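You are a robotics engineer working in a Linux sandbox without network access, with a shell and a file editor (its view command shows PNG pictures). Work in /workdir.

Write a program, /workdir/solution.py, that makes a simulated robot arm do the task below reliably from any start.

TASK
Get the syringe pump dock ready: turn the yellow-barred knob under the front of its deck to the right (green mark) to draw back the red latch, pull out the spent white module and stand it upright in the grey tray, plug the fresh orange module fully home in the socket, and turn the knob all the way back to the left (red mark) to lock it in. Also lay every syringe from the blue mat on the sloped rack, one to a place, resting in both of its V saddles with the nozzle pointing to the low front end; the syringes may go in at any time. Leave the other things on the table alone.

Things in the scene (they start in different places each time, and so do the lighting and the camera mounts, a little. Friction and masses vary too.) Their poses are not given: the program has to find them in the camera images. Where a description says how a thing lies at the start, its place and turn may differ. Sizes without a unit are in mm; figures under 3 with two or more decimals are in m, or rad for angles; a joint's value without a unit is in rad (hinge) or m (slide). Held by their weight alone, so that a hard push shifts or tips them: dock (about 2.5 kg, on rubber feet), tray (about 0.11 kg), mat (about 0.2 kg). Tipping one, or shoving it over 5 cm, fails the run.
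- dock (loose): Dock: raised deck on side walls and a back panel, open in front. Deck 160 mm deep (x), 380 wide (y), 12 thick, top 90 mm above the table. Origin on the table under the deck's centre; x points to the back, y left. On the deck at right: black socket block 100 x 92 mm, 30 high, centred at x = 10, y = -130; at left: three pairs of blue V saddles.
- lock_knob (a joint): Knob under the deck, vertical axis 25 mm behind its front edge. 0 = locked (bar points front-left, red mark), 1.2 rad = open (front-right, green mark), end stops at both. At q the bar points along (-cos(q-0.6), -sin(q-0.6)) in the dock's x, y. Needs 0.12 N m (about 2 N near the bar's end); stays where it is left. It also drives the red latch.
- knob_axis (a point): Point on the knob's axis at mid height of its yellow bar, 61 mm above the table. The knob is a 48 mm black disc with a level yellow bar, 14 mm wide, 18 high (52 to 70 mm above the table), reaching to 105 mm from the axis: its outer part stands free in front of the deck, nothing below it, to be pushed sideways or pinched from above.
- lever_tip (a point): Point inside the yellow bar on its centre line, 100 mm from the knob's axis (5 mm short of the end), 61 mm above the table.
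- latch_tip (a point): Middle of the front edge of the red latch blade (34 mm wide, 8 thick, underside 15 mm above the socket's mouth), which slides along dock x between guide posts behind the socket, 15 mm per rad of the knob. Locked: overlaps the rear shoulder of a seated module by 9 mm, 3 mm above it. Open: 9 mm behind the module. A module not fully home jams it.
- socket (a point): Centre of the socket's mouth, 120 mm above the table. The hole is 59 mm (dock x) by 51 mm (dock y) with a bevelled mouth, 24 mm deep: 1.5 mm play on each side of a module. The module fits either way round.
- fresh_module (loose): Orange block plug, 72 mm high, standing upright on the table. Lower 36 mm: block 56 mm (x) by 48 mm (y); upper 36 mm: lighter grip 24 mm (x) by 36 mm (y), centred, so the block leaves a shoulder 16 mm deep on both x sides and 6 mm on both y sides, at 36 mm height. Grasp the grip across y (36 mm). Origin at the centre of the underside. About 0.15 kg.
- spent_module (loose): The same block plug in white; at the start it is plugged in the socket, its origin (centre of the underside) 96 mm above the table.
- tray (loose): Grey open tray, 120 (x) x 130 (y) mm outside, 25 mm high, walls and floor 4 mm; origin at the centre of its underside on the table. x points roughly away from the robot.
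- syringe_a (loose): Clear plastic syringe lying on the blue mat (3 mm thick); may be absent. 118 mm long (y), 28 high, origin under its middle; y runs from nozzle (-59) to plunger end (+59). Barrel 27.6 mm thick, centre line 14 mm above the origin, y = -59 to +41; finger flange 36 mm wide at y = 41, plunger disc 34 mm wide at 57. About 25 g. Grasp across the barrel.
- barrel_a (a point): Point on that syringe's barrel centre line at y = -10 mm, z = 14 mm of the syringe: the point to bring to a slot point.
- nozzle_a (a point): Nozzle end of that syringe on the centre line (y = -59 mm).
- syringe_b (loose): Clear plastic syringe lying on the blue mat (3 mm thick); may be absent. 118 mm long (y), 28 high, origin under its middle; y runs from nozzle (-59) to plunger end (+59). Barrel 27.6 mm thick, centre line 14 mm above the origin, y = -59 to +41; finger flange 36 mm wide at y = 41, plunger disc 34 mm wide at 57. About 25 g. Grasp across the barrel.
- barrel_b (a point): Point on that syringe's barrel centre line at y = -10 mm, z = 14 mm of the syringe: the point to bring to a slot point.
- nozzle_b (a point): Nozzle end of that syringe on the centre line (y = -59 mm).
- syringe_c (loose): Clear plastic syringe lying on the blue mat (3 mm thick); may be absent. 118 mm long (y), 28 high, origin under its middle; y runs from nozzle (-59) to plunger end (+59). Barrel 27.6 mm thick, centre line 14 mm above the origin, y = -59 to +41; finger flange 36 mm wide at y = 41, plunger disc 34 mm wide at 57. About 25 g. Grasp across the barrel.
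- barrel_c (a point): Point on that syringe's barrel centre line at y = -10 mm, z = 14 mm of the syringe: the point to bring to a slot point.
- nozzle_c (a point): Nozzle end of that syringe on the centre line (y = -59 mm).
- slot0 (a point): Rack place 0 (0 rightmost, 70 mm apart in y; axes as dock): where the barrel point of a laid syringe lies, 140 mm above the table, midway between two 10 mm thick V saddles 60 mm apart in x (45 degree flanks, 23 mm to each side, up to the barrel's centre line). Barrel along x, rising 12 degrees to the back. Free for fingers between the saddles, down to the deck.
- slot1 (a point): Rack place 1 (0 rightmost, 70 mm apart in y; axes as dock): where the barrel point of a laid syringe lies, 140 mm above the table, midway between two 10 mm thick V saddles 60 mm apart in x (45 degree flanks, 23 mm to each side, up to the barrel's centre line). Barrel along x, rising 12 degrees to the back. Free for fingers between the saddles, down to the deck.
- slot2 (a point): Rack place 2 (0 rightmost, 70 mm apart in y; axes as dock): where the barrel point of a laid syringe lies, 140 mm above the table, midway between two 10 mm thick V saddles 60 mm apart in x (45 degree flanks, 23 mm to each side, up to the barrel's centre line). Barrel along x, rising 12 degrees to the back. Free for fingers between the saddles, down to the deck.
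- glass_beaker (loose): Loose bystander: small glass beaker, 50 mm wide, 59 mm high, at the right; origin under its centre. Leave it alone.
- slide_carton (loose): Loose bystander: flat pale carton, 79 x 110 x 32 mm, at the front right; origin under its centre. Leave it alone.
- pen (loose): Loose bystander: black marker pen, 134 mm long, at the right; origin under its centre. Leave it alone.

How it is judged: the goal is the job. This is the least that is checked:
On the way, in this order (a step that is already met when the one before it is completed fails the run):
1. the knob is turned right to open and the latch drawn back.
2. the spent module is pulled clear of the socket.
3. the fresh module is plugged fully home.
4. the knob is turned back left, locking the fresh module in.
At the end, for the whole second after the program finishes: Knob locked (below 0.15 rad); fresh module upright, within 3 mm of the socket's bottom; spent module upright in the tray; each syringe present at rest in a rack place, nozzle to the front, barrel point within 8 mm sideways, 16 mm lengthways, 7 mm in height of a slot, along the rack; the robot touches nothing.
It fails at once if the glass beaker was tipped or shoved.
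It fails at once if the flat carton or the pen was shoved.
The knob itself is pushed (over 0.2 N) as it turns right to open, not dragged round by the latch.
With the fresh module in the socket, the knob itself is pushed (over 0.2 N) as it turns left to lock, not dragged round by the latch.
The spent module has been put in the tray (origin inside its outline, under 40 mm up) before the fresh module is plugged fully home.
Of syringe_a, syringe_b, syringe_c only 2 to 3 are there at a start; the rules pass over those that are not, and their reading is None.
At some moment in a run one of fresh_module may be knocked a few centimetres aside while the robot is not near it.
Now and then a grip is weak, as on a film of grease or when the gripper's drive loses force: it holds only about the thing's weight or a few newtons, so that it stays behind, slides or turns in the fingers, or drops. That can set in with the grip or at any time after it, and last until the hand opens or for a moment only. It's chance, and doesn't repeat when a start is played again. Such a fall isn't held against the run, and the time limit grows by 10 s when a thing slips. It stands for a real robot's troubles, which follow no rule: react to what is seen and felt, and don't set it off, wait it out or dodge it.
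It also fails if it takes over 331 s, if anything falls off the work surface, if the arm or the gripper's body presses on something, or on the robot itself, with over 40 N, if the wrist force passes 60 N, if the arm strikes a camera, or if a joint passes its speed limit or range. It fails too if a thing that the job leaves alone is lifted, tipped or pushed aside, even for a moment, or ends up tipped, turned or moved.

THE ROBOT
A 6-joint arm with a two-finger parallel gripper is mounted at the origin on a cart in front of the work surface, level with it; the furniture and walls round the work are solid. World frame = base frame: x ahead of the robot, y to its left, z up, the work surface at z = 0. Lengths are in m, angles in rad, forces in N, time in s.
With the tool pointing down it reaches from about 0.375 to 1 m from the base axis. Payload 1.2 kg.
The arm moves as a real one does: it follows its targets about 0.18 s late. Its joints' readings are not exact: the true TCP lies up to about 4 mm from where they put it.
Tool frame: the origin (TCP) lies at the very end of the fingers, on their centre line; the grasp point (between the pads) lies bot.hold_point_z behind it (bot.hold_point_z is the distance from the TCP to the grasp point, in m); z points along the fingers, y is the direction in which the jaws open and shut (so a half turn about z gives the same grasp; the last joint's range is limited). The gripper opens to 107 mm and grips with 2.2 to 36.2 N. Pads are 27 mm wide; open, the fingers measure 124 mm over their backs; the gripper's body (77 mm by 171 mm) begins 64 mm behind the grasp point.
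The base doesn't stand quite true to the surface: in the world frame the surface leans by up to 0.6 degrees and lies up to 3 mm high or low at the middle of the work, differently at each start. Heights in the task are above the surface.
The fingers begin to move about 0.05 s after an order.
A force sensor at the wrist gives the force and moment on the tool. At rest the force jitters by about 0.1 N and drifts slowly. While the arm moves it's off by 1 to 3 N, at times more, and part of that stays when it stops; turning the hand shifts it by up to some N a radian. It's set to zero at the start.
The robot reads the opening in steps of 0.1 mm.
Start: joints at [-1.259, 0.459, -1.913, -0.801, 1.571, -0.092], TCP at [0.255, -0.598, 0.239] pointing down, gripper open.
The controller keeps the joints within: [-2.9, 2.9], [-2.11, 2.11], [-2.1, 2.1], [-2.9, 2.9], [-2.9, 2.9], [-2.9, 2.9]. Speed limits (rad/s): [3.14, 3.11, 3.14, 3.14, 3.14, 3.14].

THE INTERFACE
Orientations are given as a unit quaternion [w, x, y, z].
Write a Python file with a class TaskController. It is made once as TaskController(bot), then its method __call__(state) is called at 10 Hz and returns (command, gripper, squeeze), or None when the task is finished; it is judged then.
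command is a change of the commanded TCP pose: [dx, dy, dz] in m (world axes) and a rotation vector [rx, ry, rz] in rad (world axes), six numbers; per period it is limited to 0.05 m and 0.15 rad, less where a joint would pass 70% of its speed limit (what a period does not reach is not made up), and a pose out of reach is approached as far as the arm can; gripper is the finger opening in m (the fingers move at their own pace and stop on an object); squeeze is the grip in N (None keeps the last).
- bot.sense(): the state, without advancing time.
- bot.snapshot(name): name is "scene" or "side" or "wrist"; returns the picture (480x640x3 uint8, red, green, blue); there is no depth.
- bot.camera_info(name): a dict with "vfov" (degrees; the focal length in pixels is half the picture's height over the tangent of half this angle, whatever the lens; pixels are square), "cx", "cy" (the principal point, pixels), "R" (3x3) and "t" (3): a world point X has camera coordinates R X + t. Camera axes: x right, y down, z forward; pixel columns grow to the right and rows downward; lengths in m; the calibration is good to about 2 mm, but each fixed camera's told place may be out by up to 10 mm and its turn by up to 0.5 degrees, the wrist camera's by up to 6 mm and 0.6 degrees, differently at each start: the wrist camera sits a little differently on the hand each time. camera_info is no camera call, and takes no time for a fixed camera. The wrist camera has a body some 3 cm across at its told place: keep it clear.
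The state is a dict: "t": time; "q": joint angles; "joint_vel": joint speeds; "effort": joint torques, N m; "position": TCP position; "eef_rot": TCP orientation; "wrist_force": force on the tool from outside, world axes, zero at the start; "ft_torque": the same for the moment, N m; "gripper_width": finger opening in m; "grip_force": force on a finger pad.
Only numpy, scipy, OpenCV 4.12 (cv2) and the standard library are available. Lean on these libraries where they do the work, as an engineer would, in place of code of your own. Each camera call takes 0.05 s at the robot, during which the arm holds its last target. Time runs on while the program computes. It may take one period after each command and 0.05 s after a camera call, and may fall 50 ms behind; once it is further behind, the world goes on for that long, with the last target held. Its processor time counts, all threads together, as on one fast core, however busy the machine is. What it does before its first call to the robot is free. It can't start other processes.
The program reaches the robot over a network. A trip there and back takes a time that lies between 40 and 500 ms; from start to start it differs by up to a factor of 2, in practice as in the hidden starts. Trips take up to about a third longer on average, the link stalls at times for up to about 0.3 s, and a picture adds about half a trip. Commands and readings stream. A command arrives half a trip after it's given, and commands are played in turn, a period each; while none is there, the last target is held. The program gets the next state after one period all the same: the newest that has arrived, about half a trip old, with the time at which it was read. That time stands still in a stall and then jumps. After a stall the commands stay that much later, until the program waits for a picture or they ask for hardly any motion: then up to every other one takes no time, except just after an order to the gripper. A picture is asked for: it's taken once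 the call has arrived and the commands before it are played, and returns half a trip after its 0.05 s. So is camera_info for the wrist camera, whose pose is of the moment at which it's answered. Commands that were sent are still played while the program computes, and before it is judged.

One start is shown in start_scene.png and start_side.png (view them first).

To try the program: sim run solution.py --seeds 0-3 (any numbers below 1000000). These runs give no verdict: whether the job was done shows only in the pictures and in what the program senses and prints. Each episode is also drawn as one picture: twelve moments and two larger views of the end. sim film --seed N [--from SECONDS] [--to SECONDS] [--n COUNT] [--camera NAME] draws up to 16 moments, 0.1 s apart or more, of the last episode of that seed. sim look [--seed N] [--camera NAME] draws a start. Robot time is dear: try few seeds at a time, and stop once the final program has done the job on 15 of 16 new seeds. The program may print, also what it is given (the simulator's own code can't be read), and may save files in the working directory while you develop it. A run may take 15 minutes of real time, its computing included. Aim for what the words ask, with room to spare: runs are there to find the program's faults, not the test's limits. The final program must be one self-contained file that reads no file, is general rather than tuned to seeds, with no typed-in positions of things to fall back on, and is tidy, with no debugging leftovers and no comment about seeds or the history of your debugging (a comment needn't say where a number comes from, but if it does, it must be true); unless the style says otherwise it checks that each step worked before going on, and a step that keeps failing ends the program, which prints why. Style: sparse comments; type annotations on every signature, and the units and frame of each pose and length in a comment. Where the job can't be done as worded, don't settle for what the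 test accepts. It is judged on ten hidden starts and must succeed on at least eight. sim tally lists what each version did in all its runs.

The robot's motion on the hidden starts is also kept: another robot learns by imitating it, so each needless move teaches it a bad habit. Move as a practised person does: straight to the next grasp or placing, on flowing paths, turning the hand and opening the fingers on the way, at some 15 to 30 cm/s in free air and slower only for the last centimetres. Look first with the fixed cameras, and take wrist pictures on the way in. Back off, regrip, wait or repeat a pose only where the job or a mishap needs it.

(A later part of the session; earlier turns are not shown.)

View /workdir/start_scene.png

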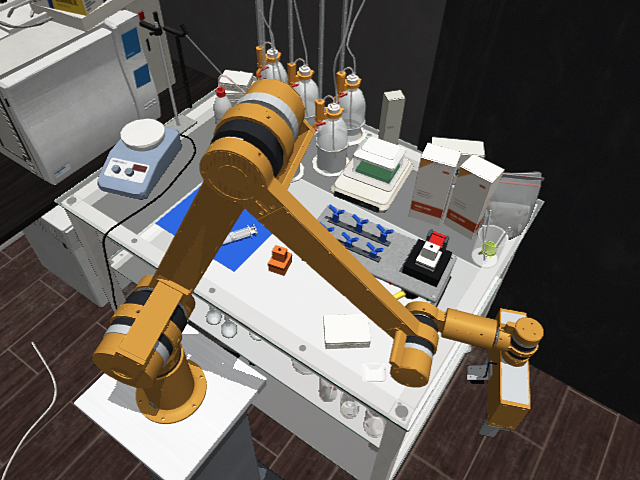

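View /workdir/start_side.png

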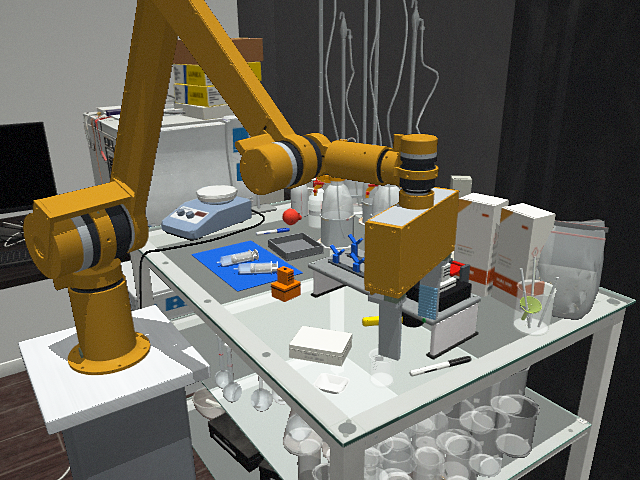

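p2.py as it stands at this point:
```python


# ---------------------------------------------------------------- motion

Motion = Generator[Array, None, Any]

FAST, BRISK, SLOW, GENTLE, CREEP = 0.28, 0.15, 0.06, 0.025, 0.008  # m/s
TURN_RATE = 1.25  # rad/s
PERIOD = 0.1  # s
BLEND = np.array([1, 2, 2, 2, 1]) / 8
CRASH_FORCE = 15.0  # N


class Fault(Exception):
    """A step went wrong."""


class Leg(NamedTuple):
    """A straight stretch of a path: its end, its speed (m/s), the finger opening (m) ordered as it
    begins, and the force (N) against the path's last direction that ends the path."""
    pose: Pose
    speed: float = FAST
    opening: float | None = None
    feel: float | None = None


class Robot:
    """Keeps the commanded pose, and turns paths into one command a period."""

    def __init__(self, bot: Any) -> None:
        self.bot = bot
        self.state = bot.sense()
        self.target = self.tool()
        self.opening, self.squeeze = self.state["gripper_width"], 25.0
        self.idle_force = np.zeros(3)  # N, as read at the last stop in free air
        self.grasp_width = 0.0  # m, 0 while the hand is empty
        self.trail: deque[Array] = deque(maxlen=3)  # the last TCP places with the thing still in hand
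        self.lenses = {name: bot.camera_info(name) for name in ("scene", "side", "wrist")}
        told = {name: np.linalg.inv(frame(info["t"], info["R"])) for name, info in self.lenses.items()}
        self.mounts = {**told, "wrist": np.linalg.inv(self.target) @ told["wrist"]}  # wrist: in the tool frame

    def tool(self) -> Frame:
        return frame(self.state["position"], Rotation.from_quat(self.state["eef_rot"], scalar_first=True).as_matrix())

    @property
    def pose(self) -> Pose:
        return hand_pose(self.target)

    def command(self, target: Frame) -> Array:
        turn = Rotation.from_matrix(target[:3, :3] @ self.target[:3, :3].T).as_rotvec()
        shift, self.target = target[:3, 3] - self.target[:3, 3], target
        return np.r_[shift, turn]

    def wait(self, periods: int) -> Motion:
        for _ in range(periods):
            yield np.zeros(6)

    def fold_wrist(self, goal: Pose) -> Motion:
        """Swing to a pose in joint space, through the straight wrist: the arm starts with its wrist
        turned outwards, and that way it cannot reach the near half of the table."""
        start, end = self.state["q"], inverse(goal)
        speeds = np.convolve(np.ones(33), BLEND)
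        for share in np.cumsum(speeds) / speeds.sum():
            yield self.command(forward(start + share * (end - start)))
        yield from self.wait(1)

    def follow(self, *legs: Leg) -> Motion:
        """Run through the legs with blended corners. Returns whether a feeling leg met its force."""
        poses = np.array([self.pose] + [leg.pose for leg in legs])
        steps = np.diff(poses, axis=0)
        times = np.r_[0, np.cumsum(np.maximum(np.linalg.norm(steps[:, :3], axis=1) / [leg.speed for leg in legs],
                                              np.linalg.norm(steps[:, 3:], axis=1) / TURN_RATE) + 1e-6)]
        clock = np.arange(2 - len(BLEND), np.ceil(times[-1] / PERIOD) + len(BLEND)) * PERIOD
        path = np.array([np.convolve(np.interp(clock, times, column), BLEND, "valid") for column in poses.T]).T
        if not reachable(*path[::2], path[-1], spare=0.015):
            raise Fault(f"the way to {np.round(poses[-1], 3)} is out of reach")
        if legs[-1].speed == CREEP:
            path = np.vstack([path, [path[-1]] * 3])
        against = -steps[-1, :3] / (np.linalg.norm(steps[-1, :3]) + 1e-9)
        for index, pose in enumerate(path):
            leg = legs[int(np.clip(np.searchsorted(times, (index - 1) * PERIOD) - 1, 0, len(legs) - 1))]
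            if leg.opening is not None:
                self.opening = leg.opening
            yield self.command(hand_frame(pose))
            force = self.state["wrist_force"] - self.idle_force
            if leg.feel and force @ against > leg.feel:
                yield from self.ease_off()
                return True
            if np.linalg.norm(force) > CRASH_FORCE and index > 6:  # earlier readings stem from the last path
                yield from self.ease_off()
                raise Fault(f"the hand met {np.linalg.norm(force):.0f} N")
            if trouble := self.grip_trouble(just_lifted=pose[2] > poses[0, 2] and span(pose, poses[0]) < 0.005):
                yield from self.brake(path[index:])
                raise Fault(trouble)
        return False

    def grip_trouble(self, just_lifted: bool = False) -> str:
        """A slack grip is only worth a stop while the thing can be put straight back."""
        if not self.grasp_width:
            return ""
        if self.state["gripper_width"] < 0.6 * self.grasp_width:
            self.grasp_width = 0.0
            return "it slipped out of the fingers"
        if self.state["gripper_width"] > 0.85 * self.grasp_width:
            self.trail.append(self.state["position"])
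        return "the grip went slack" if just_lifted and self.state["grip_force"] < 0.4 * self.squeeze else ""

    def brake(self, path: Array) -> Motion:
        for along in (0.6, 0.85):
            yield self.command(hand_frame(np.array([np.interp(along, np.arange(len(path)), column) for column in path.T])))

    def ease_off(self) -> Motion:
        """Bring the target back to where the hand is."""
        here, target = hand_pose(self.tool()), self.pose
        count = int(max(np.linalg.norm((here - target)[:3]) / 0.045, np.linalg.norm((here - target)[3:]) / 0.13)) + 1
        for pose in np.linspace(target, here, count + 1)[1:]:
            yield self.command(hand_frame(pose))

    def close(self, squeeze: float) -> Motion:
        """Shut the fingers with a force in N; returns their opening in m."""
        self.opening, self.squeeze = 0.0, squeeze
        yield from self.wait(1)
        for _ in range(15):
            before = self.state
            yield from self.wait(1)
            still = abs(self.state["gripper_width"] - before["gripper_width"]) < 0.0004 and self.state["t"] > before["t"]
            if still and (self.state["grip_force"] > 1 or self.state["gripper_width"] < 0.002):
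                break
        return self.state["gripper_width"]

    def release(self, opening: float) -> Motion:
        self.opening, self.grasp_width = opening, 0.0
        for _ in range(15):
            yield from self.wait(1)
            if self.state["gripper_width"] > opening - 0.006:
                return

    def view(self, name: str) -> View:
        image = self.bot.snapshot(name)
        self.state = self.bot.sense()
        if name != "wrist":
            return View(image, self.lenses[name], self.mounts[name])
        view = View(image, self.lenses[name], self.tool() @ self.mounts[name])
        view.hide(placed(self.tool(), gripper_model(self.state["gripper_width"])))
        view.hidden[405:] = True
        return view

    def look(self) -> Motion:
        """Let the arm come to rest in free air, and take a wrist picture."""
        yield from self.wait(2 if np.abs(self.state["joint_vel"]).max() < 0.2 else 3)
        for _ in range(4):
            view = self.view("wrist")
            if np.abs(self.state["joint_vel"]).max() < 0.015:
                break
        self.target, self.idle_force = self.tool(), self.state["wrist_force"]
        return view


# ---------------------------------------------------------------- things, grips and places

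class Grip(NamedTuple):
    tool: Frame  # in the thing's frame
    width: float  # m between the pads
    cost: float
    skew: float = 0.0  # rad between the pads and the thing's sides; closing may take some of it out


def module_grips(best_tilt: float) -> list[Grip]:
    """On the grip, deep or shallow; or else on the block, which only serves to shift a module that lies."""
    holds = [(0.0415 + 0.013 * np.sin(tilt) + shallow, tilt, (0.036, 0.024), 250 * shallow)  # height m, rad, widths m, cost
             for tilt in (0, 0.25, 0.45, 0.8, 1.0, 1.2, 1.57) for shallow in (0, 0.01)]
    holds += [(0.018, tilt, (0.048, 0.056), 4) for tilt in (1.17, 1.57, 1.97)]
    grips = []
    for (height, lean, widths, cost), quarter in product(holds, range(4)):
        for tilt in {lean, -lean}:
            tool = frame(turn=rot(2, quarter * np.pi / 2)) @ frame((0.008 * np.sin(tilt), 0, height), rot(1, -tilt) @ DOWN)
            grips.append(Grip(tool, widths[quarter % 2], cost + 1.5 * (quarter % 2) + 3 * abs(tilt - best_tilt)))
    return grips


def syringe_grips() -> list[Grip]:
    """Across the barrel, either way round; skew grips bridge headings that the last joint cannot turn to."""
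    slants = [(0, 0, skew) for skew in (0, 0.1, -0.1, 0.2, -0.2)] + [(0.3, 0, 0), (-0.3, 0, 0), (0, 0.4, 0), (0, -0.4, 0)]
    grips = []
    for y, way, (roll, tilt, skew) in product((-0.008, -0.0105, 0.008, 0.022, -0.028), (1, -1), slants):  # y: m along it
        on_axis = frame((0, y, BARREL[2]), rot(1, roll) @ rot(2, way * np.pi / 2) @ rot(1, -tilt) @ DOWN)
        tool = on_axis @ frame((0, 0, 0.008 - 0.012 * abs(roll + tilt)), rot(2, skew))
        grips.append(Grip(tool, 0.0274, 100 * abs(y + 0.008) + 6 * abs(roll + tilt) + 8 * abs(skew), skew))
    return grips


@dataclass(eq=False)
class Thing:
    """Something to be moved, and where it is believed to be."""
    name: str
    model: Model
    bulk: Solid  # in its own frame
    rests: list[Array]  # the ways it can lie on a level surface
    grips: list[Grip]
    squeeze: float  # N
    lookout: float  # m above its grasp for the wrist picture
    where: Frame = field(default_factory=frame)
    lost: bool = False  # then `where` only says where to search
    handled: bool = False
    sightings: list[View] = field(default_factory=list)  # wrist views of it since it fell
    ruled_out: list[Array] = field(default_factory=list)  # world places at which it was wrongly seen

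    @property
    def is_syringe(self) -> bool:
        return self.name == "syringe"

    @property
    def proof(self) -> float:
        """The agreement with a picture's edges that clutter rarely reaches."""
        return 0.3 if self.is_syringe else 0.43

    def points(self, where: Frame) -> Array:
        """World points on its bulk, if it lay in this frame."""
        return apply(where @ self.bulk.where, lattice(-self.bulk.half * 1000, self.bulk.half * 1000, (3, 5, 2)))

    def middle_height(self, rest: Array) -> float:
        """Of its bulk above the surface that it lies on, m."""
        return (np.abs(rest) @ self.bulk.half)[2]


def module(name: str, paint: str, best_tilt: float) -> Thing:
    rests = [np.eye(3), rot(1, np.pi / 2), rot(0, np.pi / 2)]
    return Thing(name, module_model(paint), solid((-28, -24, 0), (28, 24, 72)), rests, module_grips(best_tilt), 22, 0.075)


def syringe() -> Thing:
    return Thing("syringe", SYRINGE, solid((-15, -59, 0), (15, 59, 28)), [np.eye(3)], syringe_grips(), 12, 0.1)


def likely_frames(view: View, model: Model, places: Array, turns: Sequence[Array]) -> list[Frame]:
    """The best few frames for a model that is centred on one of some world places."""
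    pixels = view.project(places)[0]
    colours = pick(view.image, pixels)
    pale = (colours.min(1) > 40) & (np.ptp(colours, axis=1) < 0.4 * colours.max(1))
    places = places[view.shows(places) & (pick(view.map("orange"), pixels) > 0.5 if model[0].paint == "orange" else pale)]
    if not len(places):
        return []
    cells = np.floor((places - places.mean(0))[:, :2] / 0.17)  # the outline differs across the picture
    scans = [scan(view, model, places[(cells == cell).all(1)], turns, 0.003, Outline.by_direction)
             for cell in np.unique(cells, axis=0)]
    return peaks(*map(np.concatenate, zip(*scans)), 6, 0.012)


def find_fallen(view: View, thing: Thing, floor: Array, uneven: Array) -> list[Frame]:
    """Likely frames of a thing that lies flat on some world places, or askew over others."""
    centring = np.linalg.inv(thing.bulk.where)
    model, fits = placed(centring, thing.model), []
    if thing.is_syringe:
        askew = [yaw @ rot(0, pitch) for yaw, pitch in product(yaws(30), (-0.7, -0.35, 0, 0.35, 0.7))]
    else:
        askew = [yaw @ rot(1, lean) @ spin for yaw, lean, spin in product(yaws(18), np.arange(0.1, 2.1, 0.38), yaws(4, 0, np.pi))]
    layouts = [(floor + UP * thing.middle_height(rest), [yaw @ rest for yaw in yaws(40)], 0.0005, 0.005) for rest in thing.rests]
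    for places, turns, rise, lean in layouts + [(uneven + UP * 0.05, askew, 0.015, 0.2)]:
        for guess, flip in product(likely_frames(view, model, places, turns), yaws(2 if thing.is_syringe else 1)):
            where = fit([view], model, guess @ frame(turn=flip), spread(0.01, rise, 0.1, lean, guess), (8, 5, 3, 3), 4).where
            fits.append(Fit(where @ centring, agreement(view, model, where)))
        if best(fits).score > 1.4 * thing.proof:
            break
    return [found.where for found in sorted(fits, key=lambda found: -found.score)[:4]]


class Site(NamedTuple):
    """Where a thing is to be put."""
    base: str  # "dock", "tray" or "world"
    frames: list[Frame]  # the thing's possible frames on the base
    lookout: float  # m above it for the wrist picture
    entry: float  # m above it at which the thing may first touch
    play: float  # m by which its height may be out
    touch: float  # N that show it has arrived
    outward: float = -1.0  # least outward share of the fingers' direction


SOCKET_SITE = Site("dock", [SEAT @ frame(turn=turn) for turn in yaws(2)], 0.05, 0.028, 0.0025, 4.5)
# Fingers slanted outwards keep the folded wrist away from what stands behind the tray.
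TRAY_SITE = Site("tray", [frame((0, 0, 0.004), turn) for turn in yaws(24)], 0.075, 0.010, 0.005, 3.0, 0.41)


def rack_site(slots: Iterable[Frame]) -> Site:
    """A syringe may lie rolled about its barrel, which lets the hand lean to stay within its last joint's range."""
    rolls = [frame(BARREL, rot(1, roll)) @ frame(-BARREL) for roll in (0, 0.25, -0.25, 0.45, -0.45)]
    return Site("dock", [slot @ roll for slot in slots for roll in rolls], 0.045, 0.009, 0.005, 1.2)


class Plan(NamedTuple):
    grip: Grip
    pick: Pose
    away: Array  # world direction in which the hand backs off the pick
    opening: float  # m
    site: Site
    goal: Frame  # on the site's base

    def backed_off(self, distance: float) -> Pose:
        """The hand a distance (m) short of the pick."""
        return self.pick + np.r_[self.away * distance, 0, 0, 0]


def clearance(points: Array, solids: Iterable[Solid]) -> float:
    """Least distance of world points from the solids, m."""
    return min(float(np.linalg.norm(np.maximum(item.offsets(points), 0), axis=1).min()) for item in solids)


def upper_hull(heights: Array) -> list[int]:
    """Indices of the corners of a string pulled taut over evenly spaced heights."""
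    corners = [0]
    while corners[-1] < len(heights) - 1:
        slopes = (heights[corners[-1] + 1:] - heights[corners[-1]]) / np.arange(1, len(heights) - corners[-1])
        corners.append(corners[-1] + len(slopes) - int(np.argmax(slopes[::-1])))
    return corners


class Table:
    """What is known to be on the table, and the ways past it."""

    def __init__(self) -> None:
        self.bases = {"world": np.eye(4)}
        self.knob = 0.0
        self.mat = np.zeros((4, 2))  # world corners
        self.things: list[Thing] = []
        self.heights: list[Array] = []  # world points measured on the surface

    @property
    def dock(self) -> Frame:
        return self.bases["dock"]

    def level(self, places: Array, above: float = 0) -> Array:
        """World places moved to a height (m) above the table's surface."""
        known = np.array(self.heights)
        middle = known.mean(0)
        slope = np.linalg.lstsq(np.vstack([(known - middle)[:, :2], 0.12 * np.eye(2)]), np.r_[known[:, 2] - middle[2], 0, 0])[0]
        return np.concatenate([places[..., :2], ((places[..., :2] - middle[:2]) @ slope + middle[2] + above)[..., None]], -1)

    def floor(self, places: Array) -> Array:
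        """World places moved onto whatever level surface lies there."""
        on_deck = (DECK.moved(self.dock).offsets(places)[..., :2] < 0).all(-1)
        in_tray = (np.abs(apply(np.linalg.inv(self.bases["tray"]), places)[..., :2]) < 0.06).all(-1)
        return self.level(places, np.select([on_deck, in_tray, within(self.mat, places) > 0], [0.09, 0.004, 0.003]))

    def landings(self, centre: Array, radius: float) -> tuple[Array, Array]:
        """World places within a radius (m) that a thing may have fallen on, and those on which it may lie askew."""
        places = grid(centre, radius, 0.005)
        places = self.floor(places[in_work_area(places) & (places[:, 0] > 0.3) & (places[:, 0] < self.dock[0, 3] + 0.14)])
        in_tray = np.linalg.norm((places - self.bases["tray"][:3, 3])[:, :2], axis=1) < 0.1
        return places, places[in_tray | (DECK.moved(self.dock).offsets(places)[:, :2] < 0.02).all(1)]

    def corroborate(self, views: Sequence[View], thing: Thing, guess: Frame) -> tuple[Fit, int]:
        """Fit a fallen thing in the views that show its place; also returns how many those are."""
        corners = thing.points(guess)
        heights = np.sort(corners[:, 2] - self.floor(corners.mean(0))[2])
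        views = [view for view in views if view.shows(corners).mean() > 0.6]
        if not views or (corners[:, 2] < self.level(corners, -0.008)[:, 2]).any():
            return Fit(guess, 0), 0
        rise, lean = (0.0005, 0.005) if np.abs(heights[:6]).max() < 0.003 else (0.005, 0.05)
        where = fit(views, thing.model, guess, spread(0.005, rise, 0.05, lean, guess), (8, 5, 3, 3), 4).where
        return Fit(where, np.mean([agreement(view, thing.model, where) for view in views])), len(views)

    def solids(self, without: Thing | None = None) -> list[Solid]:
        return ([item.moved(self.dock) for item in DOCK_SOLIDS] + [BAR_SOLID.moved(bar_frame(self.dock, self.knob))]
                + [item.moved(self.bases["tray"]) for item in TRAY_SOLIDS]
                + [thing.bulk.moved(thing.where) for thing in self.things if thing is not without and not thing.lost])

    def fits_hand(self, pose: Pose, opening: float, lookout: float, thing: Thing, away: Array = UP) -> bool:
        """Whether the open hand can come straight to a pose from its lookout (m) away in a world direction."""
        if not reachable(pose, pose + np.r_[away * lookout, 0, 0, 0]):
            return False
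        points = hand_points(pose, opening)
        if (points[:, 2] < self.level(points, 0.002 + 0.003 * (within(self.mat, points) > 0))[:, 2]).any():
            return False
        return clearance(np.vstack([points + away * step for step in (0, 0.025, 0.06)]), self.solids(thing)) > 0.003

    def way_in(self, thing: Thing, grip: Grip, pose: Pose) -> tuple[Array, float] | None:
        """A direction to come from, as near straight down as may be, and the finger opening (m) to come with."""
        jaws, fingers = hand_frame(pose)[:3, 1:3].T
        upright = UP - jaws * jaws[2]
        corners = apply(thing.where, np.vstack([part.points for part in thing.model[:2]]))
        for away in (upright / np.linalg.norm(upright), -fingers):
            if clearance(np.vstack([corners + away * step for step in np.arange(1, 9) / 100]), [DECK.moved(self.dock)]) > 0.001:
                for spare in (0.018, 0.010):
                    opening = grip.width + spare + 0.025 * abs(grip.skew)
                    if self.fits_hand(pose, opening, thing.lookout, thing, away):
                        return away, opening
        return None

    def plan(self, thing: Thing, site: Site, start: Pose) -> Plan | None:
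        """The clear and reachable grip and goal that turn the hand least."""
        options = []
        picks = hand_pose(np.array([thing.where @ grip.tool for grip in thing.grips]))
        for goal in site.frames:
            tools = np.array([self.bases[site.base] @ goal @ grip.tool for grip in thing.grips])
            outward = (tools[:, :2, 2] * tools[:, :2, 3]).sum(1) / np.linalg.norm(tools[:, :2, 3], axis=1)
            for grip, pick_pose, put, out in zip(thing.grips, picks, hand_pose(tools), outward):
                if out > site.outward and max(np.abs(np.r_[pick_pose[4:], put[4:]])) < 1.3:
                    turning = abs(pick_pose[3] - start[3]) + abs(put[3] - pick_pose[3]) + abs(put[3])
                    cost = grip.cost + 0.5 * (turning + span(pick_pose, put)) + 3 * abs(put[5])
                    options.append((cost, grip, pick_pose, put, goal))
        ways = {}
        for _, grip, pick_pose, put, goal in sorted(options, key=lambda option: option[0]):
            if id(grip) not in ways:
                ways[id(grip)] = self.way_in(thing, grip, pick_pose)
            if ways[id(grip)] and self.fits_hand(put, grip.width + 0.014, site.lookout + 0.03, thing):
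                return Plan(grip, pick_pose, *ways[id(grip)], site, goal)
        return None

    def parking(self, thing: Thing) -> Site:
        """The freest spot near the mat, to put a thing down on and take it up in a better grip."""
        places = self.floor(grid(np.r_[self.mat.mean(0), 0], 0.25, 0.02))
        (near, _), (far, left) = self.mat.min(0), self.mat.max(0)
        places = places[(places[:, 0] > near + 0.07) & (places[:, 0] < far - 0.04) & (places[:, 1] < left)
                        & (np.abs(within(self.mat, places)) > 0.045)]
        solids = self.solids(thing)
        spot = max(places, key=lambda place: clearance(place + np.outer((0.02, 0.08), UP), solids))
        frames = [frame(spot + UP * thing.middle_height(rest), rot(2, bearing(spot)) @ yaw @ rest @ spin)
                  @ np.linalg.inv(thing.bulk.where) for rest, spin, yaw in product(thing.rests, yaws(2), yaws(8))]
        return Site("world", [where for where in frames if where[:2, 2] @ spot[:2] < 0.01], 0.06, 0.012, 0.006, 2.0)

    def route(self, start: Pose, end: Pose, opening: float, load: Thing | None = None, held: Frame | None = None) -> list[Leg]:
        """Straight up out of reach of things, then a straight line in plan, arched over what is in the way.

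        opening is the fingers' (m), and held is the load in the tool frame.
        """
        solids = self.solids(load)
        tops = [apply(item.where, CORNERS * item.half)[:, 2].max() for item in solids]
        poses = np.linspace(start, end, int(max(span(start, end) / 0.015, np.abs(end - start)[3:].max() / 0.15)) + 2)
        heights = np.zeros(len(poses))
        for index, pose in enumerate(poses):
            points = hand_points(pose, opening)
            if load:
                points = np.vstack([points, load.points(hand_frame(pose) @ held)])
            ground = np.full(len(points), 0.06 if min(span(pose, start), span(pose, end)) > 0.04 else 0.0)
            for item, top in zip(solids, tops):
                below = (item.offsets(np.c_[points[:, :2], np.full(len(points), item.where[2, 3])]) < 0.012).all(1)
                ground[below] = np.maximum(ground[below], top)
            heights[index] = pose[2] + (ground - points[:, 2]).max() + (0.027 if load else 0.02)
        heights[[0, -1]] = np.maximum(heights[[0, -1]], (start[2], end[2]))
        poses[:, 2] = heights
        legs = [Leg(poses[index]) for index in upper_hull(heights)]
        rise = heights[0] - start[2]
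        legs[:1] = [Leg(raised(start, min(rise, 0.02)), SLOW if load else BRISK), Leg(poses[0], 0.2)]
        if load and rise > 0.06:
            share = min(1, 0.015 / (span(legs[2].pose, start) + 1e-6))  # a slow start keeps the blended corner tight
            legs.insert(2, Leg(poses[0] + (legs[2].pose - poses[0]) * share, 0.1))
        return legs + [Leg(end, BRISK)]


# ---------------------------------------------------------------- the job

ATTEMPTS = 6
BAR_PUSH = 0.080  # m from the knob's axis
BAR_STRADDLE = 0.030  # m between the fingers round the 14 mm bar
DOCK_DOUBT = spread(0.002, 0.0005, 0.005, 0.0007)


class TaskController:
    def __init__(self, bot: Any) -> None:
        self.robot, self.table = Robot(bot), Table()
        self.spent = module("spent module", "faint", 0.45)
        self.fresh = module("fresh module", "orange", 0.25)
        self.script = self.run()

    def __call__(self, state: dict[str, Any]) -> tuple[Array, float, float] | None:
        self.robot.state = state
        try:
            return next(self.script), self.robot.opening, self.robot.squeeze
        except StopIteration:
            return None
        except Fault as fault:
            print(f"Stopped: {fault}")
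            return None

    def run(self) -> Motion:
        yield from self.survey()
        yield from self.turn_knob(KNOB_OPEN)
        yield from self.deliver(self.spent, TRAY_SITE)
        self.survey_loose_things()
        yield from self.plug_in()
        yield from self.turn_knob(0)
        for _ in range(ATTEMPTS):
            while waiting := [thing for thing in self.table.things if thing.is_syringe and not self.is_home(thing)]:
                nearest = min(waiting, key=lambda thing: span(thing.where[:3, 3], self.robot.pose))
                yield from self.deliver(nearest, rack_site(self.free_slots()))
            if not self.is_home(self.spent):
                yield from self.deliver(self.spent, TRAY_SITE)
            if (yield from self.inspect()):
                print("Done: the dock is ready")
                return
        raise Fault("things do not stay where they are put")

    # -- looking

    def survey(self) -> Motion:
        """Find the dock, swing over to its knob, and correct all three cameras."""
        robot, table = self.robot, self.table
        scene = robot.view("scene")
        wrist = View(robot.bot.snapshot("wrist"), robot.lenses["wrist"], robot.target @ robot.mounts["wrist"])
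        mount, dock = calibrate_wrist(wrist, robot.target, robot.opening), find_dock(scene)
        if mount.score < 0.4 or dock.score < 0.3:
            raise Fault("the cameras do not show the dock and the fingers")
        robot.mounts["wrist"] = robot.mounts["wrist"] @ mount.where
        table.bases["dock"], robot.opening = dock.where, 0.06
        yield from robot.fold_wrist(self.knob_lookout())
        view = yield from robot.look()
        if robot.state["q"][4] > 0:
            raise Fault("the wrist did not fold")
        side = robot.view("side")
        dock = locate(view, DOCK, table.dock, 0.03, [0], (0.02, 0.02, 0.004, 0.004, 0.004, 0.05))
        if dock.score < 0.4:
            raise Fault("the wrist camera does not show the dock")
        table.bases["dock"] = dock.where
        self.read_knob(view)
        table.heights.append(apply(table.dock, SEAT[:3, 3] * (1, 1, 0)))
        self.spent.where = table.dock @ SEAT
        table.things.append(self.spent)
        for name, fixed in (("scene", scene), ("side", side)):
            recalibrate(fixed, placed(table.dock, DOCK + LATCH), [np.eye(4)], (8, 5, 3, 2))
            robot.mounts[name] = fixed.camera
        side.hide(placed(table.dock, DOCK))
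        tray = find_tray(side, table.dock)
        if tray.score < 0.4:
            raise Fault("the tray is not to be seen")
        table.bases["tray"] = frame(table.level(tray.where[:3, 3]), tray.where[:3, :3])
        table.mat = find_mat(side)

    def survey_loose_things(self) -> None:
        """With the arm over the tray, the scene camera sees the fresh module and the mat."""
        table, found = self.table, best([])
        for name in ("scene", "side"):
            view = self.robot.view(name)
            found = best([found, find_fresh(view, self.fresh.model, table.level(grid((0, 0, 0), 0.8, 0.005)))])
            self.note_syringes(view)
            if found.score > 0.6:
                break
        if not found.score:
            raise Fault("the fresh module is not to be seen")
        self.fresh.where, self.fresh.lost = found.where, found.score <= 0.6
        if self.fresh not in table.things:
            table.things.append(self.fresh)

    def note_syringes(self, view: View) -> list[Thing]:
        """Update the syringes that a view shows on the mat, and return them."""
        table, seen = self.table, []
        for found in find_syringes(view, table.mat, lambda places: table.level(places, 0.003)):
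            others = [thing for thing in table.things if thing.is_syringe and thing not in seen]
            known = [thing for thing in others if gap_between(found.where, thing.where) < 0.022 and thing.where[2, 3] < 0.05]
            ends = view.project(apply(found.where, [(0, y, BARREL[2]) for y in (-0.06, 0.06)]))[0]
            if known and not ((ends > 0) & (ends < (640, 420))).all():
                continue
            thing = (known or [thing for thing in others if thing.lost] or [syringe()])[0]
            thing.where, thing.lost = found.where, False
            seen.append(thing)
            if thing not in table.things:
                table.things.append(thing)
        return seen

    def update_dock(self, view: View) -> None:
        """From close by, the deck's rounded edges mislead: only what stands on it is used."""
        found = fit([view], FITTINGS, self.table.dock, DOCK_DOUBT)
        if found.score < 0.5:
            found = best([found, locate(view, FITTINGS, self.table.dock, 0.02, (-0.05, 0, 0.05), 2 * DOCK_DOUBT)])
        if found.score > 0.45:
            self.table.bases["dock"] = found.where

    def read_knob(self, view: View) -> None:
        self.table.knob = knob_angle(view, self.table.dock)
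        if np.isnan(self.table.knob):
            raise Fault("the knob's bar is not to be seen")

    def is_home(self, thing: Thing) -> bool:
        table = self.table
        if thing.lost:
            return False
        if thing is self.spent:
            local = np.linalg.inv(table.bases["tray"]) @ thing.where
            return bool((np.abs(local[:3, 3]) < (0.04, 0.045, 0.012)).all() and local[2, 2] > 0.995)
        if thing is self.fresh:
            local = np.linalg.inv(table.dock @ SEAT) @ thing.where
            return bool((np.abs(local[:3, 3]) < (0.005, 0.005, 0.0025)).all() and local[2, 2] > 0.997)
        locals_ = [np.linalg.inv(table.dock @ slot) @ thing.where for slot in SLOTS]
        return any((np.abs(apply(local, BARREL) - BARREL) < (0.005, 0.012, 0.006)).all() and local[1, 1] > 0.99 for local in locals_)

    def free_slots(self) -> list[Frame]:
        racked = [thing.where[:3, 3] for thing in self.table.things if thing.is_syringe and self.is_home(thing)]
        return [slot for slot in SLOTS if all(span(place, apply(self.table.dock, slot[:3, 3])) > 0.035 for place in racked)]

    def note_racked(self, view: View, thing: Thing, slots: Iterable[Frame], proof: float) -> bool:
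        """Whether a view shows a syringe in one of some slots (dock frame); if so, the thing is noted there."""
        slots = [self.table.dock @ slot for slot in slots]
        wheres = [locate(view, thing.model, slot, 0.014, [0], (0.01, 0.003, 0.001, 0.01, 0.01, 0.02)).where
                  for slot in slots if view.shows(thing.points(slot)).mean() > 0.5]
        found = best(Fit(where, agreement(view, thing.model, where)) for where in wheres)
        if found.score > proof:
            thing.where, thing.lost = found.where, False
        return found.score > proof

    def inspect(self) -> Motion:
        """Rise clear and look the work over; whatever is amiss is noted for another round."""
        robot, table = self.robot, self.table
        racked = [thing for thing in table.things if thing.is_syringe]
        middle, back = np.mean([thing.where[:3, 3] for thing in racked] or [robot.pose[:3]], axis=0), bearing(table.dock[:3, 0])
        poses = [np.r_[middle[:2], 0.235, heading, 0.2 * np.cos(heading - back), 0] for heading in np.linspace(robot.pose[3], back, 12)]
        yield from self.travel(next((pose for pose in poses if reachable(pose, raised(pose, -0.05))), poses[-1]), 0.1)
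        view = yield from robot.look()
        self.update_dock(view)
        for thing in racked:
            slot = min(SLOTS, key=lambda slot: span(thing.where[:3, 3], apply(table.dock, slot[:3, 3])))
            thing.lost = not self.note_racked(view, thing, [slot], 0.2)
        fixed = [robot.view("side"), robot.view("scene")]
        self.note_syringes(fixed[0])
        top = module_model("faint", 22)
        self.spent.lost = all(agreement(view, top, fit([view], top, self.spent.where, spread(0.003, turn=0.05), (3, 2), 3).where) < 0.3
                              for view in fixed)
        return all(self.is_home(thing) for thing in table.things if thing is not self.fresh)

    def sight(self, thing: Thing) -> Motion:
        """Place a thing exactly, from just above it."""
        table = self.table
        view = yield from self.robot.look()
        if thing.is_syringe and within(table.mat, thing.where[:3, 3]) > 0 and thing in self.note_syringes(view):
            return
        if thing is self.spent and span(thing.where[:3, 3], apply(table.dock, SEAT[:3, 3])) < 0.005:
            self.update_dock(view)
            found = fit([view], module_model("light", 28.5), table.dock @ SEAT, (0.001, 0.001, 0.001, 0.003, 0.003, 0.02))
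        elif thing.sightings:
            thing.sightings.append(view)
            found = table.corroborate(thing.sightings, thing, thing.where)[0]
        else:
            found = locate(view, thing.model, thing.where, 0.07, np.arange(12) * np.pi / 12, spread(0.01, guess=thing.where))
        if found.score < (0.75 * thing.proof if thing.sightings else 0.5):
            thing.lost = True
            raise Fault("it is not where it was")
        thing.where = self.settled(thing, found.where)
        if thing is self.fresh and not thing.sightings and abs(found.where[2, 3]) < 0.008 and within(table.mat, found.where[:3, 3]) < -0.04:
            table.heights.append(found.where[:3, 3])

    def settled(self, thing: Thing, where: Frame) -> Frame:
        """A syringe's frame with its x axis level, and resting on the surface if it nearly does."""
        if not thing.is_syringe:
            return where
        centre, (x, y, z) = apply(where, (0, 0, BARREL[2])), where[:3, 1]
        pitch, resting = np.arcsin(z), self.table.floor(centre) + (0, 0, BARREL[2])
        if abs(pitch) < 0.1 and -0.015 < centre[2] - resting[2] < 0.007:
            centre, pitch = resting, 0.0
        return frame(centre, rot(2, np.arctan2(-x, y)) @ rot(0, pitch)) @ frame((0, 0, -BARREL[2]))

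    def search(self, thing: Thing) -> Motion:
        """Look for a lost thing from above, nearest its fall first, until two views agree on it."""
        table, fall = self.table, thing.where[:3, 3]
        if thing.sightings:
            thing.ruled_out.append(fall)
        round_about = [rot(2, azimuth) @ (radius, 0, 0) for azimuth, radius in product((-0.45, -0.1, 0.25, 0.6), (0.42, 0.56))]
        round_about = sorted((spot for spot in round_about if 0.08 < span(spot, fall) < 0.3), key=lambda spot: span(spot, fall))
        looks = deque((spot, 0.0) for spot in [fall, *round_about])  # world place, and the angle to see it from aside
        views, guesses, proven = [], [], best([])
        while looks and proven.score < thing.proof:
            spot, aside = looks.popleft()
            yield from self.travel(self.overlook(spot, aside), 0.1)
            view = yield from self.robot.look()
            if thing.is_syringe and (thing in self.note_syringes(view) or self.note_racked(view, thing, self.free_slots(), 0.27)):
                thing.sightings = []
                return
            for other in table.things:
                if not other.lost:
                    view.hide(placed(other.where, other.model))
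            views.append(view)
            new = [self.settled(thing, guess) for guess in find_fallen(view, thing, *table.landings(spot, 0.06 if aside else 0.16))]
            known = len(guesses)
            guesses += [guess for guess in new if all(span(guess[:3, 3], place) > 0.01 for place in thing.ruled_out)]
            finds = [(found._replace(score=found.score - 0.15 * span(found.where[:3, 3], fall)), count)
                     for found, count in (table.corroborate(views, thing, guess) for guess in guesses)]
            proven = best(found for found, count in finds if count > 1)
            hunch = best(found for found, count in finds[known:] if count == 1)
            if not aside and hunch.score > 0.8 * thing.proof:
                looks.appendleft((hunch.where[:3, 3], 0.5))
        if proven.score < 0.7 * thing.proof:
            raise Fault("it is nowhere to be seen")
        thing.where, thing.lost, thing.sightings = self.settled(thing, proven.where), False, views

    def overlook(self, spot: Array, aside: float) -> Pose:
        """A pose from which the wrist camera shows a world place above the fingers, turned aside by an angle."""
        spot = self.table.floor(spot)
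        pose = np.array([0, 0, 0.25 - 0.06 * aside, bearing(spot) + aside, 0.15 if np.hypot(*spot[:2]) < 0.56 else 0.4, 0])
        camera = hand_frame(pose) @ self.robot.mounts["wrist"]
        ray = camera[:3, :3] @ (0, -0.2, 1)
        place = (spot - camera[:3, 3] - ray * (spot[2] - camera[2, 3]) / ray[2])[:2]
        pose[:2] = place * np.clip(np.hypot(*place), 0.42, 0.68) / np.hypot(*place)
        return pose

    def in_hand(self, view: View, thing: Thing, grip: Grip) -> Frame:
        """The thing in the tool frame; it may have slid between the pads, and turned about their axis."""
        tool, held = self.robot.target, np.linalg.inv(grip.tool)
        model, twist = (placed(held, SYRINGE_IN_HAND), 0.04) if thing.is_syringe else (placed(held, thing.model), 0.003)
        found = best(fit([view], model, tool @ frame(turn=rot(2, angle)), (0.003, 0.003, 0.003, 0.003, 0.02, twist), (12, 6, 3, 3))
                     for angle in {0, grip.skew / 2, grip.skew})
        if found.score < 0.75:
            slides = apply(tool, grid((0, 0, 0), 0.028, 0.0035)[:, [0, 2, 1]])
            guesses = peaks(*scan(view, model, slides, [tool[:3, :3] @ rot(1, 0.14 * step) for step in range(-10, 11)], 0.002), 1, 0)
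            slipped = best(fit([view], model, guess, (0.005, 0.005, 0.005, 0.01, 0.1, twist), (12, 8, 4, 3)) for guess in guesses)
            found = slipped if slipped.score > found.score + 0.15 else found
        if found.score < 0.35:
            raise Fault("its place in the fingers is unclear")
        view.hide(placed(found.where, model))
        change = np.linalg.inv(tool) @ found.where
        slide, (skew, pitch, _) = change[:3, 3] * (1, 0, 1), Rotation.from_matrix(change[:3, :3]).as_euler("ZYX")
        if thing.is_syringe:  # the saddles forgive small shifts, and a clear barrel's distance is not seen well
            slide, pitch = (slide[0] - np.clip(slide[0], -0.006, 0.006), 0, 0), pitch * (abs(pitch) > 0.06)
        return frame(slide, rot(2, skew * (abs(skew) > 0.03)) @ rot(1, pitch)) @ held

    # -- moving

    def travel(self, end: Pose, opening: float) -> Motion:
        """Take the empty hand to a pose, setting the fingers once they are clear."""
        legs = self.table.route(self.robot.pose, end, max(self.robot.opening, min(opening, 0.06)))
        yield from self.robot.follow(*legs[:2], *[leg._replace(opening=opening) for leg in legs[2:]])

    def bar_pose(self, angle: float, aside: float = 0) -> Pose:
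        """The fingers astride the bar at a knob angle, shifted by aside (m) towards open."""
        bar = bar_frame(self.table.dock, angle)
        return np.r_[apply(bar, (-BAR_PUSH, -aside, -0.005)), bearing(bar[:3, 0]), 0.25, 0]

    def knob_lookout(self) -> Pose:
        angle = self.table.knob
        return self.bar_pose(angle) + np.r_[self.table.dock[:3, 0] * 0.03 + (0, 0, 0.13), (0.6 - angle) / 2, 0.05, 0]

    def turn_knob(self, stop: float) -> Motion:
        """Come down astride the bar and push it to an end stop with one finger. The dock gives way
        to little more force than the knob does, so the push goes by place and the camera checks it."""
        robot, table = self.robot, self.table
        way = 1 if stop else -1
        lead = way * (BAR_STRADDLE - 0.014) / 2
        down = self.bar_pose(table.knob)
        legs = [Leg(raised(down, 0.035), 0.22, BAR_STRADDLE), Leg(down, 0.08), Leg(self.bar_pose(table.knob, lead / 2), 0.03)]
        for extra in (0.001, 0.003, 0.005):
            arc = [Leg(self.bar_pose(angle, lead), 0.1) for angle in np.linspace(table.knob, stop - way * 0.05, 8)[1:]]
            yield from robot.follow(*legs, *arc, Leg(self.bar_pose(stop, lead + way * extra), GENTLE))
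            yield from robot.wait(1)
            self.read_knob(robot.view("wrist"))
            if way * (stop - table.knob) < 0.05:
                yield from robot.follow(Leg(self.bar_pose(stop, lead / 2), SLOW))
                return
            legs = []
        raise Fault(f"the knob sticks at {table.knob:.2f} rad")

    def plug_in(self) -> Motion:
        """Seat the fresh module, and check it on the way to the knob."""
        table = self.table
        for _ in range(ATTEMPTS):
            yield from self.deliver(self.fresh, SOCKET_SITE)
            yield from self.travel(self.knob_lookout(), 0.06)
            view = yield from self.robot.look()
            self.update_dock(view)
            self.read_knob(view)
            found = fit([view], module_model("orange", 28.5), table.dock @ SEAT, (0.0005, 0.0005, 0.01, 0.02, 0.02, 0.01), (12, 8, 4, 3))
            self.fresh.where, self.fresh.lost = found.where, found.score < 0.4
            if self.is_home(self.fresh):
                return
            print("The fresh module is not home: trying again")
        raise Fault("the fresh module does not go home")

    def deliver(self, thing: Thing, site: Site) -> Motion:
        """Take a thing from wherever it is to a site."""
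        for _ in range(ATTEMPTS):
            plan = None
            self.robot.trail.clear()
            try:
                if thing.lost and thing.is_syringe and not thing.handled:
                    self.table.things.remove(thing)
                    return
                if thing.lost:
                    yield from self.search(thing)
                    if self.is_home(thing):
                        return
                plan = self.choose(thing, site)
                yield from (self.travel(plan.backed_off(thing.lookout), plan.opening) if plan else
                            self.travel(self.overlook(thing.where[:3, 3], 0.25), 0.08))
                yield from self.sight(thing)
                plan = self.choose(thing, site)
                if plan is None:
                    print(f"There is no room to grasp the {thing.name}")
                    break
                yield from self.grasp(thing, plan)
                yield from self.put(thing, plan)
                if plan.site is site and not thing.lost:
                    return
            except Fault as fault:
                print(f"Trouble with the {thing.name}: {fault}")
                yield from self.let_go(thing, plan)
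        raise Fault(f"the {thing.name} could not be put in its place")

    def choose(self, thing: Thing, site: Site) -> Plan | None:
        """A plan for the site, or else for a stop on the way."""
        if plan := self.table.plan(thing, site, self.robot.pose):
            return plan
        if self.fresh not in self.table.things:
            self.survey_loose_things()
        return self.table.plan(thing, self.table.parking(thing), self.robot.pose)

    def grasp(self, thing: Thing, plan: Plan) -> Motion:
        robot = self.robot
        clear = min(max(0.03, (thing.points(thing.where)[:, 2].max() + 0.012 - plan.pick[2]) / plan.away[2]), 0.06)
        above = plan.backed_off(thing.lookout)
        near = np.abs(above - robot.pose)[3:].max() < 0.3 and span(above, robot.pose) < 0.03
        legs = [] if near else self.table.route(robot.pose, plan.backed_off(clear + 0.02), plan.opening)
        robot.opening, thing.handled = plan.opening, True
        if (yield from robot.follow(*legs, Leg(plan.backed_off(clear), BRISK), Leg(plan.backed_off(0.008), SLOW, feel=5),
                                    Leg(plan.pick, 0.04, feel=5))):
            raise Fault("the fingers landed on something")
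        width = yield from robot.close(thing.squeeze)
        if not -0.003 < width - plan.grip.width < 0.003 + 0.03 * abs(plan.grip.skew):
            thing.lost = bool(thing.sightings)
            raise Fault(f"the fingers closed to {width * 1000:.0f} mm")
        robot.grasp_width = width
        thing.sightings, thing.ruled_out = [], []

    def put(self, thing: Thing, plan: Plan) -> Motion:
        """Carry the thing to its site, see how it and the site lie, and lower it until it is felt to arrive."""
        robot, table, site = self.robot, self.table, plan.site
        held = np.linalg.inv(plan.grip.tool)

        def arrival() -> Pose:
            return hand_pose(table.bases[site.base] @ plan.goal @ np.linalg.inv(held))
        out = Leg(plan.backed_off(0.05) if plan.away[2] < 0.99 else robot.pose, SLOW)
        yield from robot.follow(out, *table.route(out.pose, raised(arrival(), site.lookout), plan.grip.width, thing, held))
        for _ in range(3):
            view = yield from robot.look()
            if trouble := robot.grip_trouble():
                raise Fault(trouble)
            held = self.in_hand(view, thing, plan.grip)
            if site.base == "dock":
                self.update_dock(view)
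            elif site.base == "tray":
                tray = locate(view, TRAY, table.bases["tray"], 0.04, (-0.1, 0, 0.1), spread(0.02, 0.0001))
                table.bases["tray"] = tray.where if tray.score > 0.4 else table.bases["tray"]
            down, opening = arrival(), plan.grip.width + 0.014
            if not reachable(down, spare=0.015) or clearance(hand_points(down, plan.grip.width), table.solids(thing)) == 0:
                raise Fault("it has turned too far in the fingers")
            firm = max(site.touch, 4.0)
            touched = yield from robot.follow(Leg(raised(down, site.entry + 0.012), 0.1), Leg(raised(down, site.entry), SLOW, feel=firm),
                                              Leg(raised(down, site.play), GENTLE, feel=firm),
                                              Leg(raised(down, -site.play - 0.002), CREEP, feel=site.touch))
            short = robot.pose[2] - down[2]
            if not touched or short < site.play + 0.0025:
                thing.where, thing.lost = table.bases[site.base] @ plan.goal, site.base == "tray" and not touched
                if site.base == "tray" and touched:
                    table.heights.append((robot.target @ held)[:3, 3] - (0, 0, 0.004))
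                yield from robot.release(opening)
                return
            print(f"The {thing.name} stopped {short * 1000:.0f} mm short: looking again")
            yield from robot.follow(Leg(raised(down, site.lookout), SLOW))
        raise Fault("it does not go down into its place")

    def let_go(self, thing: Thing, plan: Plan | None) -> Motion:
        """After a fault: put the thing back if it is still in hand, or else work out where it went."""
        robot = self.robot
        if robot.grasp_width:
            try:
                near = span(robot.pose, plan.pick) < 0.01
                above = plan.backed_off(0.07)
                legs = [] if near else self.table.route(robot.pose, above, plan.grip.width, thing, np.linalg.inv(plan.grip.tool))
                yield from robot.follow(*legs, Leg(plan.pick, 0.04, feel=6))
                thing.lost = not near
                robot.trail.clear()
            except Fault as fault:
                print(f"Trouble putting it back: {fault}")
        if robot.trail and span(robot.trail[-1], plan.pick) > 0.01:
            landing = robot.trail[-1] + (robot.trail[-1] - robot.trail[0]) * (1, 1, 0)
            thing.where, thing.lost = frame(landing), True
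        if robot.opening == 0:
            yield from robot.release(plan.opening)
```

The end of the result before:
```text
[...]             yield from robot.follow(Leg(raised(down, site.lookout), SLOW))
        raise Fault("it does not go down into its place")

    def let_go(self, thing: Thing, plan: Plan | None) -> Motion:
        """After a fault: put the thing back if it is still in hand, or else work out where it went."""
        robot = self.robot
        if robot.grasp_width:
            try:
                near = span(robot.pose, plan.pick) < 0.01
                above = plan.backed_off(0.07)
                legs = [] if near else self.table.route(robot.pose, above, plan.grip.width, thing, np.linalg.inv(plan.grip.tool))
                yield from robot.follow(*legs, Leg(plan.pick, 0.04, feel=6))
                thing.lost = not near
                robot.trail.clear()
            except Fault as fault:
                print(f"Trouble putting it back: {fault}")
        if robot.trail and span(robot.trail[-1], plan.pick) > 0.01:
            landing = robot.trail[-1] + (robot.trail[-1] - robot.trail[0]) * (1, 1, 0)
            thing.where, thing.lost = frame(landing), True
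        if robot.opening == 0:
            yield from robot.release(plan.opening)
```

```bash
cd /workdir && python3 - <<'E'
def sub(s,a,b):
    assert s.count(a)==1,(s.count(a),a)
    return s.replace(a,b)
s=open('p2.py').read()
s=sub(s,'''        locals_ = [np.linalg.inv(table.dock @ slot) @ thing.where for slot in SLOTS]
        return any((np.abs(apply(local, BARREL) - BARREL) < (0.005, 0.012, 0.006)).all() and local[1, 1] > 0.99 for local in locals_)

    def free_slots(self) -> list[Frame]:
        racked = [thing.where[:3, 3] for thing in self.table.things if thing.is_syringe and self.is_home(thing)]
        return [slot for slot in SLOTS if all(span(place, apply(self.table.dock, slot[:3, 3])) > 0.035 for place in racked)]
''','''        local = np.linalg.inv(table.dock @ SLOTS[self.nearest_slot(thing)]) @ thing.where
        return bool((np.abs(apply(local, BARREL) - BARREL) < (0.005, 0.012, 0.006)).all() and local[1, 1] > 0.99)

    def nearest_slot(self, thing: Thing) -> int:
        return int(np.argmin([span(thing.where[:3, 3], apply(self.table.dock, slot[:3, 3])) for slot in SLOTS]))

    def free_slots(self) -> list[Frame]:
        """In the dock frame."""
        taken = {self.nearest_slot(thing) for thing in self.table.things if thing.is_syringe and self.is_home(thing)}
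        return [slot for index, slot in enumerate(SLOTS) if index not in taken]
''')
s=sub(s,'''            slot = min(SLOTS, key=lambda slot: span(thing.where[:3, 3], apply(table.dock, slot[:3, 3])))
            thing.lost = not self.note_racked(view, thing, [slot], 0.2)
''','''            thing.lost = not self.note_racked(view, thing, [SLOTS[self.nearest_slot(thing)]], 0.2)
''')
s=sub(s,'''        poses = [np.r_[middle[:2], 0.235, heading, 0.2 * np.cos(heading - back), 0] for heading in np.linspace(robot.pose[3], back, 12)]
''','''        headings = np.linspace(robot.pose[3], back, 12)
        poses = [np.r_[middle[:2], 0.235, heading, 0.2 * np.cos(heading - back), 0] for heading in headings]
''')
s=sub(s,'''        top = module_model("faint", 22)
        self.spent.lost = all(agreement(view, top, fit([view], top, self.spent.where, spread(0.003, turn=0.05), (3, 2), 3).where) < 0.3
                              for view in fixed)
''','''        top = module_model("faint", 22)
        fits = [fit([view], top, self.spent.where, spread(0.003, turn=0.05), (3, 2), 3) for view in fixed]
        self.spent.lost = all(agreement(view, top, found.where) < 0.3 for view, found in zip(fixed, fits))
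''')
s=sub(s,'''        if thing is self.fresh and not thing.sightings and abs(found.where[2, 3]) < 0.008 and within(table.mat, found.where[:3, 3]) < -0.04:
            table.heights.append(found.where[:3, 3])
''','''        foot = found.where[:3, 3]
        if thing is self.fresh and not thing.sightings and abs(foot[2]) < 0.008 and within(table.mat, foot) < -0.04:
            table.heights.append(foot)
''')
s=sub(s,'''            new = [self.settled(thing, guess) for guess in find_fallen(view, thing, *table.landings(spot, 0.06 if aside else 0.16))]
            known = len(guesses)
            guesses += [guess for guess in new if all(span(guess[:3, 3], place) > 0.01 for place in thing.ruled_out)]
''','''            known, new = len(guesses), find_fallen(view, thing, *table.landings(spot, 0.06 if aside else 0.16))
            guesses += [self.settled(thing, guess) for guess in new if all(span(guess[:3, 3], out) > 0.01 for out in thing.ruled_out)]
'''.replace("for guess in new if all","for guess in new\n                        if all"))
s=sub(s,'''        found = best(fit([view], model, tool @ frame(turn=rot(2, angle)), (0.003, 0.003, 0.003, 0.003, 0.02, twist), (12, 6, 3, 3))
                     for angle in {0, grip.skew / 2, grip.skew})
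''','''        guesses = [tool @ frame(turn=rot(2, angle)) for angle in {0, grip.skew / 2, grip.skew}]
        found = best(fit([view], model, guess, (0.003, 0.003, 0.003, 0.003, 0.02, twist), (12, 6, 3, 3)) for guess in guesses)
''')
s=sub(s,'''            guesses = peaks(*scan(view, model, slides, [tool[:3, :3] @ rot(1, 0.14 * step) for step in range(-10, 11)], 0.002), 1, 0)
''','''            turns = [tool[:3, :3] @ rot(1, angle) for angle in np.linspace(-1.4, 1.4, 21)]
            guesses = peaks(*scan(view, model, slides, turns, 0.002), 1, 0)
''')
s=sub(s,'''            found = fit([view], module_model("orange", 28.5), table.dock @ SEAT, (0.0005, 0.0005, 0.01, 0.02, 0.02, 0.01), (12, 8, 4, 3))
''','''            found = fit([view], module_model("orange", 28.5), table.dock @ SEAT, spread(0.0005, 0.01, 0, 0.02), (12, 8, 4, 3))
''')
s=sub(s,'''            touched = yield from robot.follow(Leg(raised(down, site.entry + 0.012), 0.1), Leg(raised(down, site.entry), SLOW, feel=firm),
                                              Leg(raised(down, site.play), GENTLE, feel=firm),
''','''            touched = yield from robot.follow(Leg(raised(down, site.entry + 0.012), 0.1),
                                              Leg(raised(down, site.entry), SLOW, feel=firm),
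                                              Leg(raised(down, site.play), GENTLE, feel=firm),
''')
s=sub(s,'''np.linalg.inv(held))
        out = Leg''','''np.linalg.inv(held))

        out = Leg''')
s=sub(s,'''    def grasp(self, thing: Thing, plan: Plan) -> Motion:
        robot = self.robot
        clear = min(max(0.03, (thing.points(thing.where)[:, 2].max() + 0.012 - plan.pick[2]) / plan.away[2]), 0.06)
''','''    def grasp(self, thing: Thing, plan: Plan) -> Motion:
        robot, top = self.robot, thing.points(thing.where)[:, 2].max()
        clear = np.clip((top + 0.012 - plan.pick[2]) / plan.away[2], 0.03, 0.06)  # m back to where the fingers clear it
''')
s=sub(s,"setting the fingers once they are clear","setting the fingers' opening (m) once they are clear")
s=sub(s,'''    def read_knob(self, view: View) -> None:
''','''    def read_knob(self, view: View) -> None:
''')
s=sub(s,'''        self.knob = 0.0
''','''        self.knob = 0.0  # rad
''')
s=sub(s,"    def release(self, opening: float) -> Motion:\n",'    def release(self, opening: float) -> Motion:\n        """Open the fingers to a width in m."""\n')
s=sub(s,"        self.target = self.tool()\n        self.opening, self.squeeze = self.state[\"gripper_width\"], 25.0\n","        self.target = self.tool()  # commanded tool frame\n        self.opening, self.squeeze = self.state[\"gripper_width\"], 25.0  # m, N\n")
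open('p2.py','w').write(s)
E
cat p1.py p2.py > sol.py; awk 'length>130{print FNR": "$0}' sol.py; python3 -m pyflakes sol.py; python3 - <<'E'
import ast,re
src=open('/workdir/sol.py').read();t=ast.parse(src)
for n in ast.walk(t):
    if isinstance(n,ast.FunctionDef):
        if n.returns is None or any(a.annotation is None and a.arg!='self' for a in n.args.args+n.args.kwonlyargs+([n.args.vararg] if n.args.vararg else [])): print('unannotated',n.name)
names={n.name for n in ast.walk(t) if isinstance(n,(ast.FunctionDef,ast.ClassDef))}|{x.id for n in t.body if isinstance(n,ast.Assign) for y in n.targets for x in ast.walk(y) if isinstance(x,ast.Name)}|{a.name for n in t.body if isinstance(n,(ast.Import,ast.ImportFrom)) for a in n.names}
print([n for n in names if len(re.findall(r'\b'+n+r'\b',src))<2])
E
```

```text
152:         finger = [[x, side * (half + y), z] for x in (-12.8, 12.8) for y, z in ((0, -1.8), (8.4, -1.8), (0, -77.8), (10.3, -77.8))]
206:     wrist = [flange + link * along + across * aside - (0, 0, 0.045) for along in (0.5, 0.8, 1.2) for aside in (-0.1, -0.05, 0, 0.04)]
['numpy', '__call__', 'TaskController']
```

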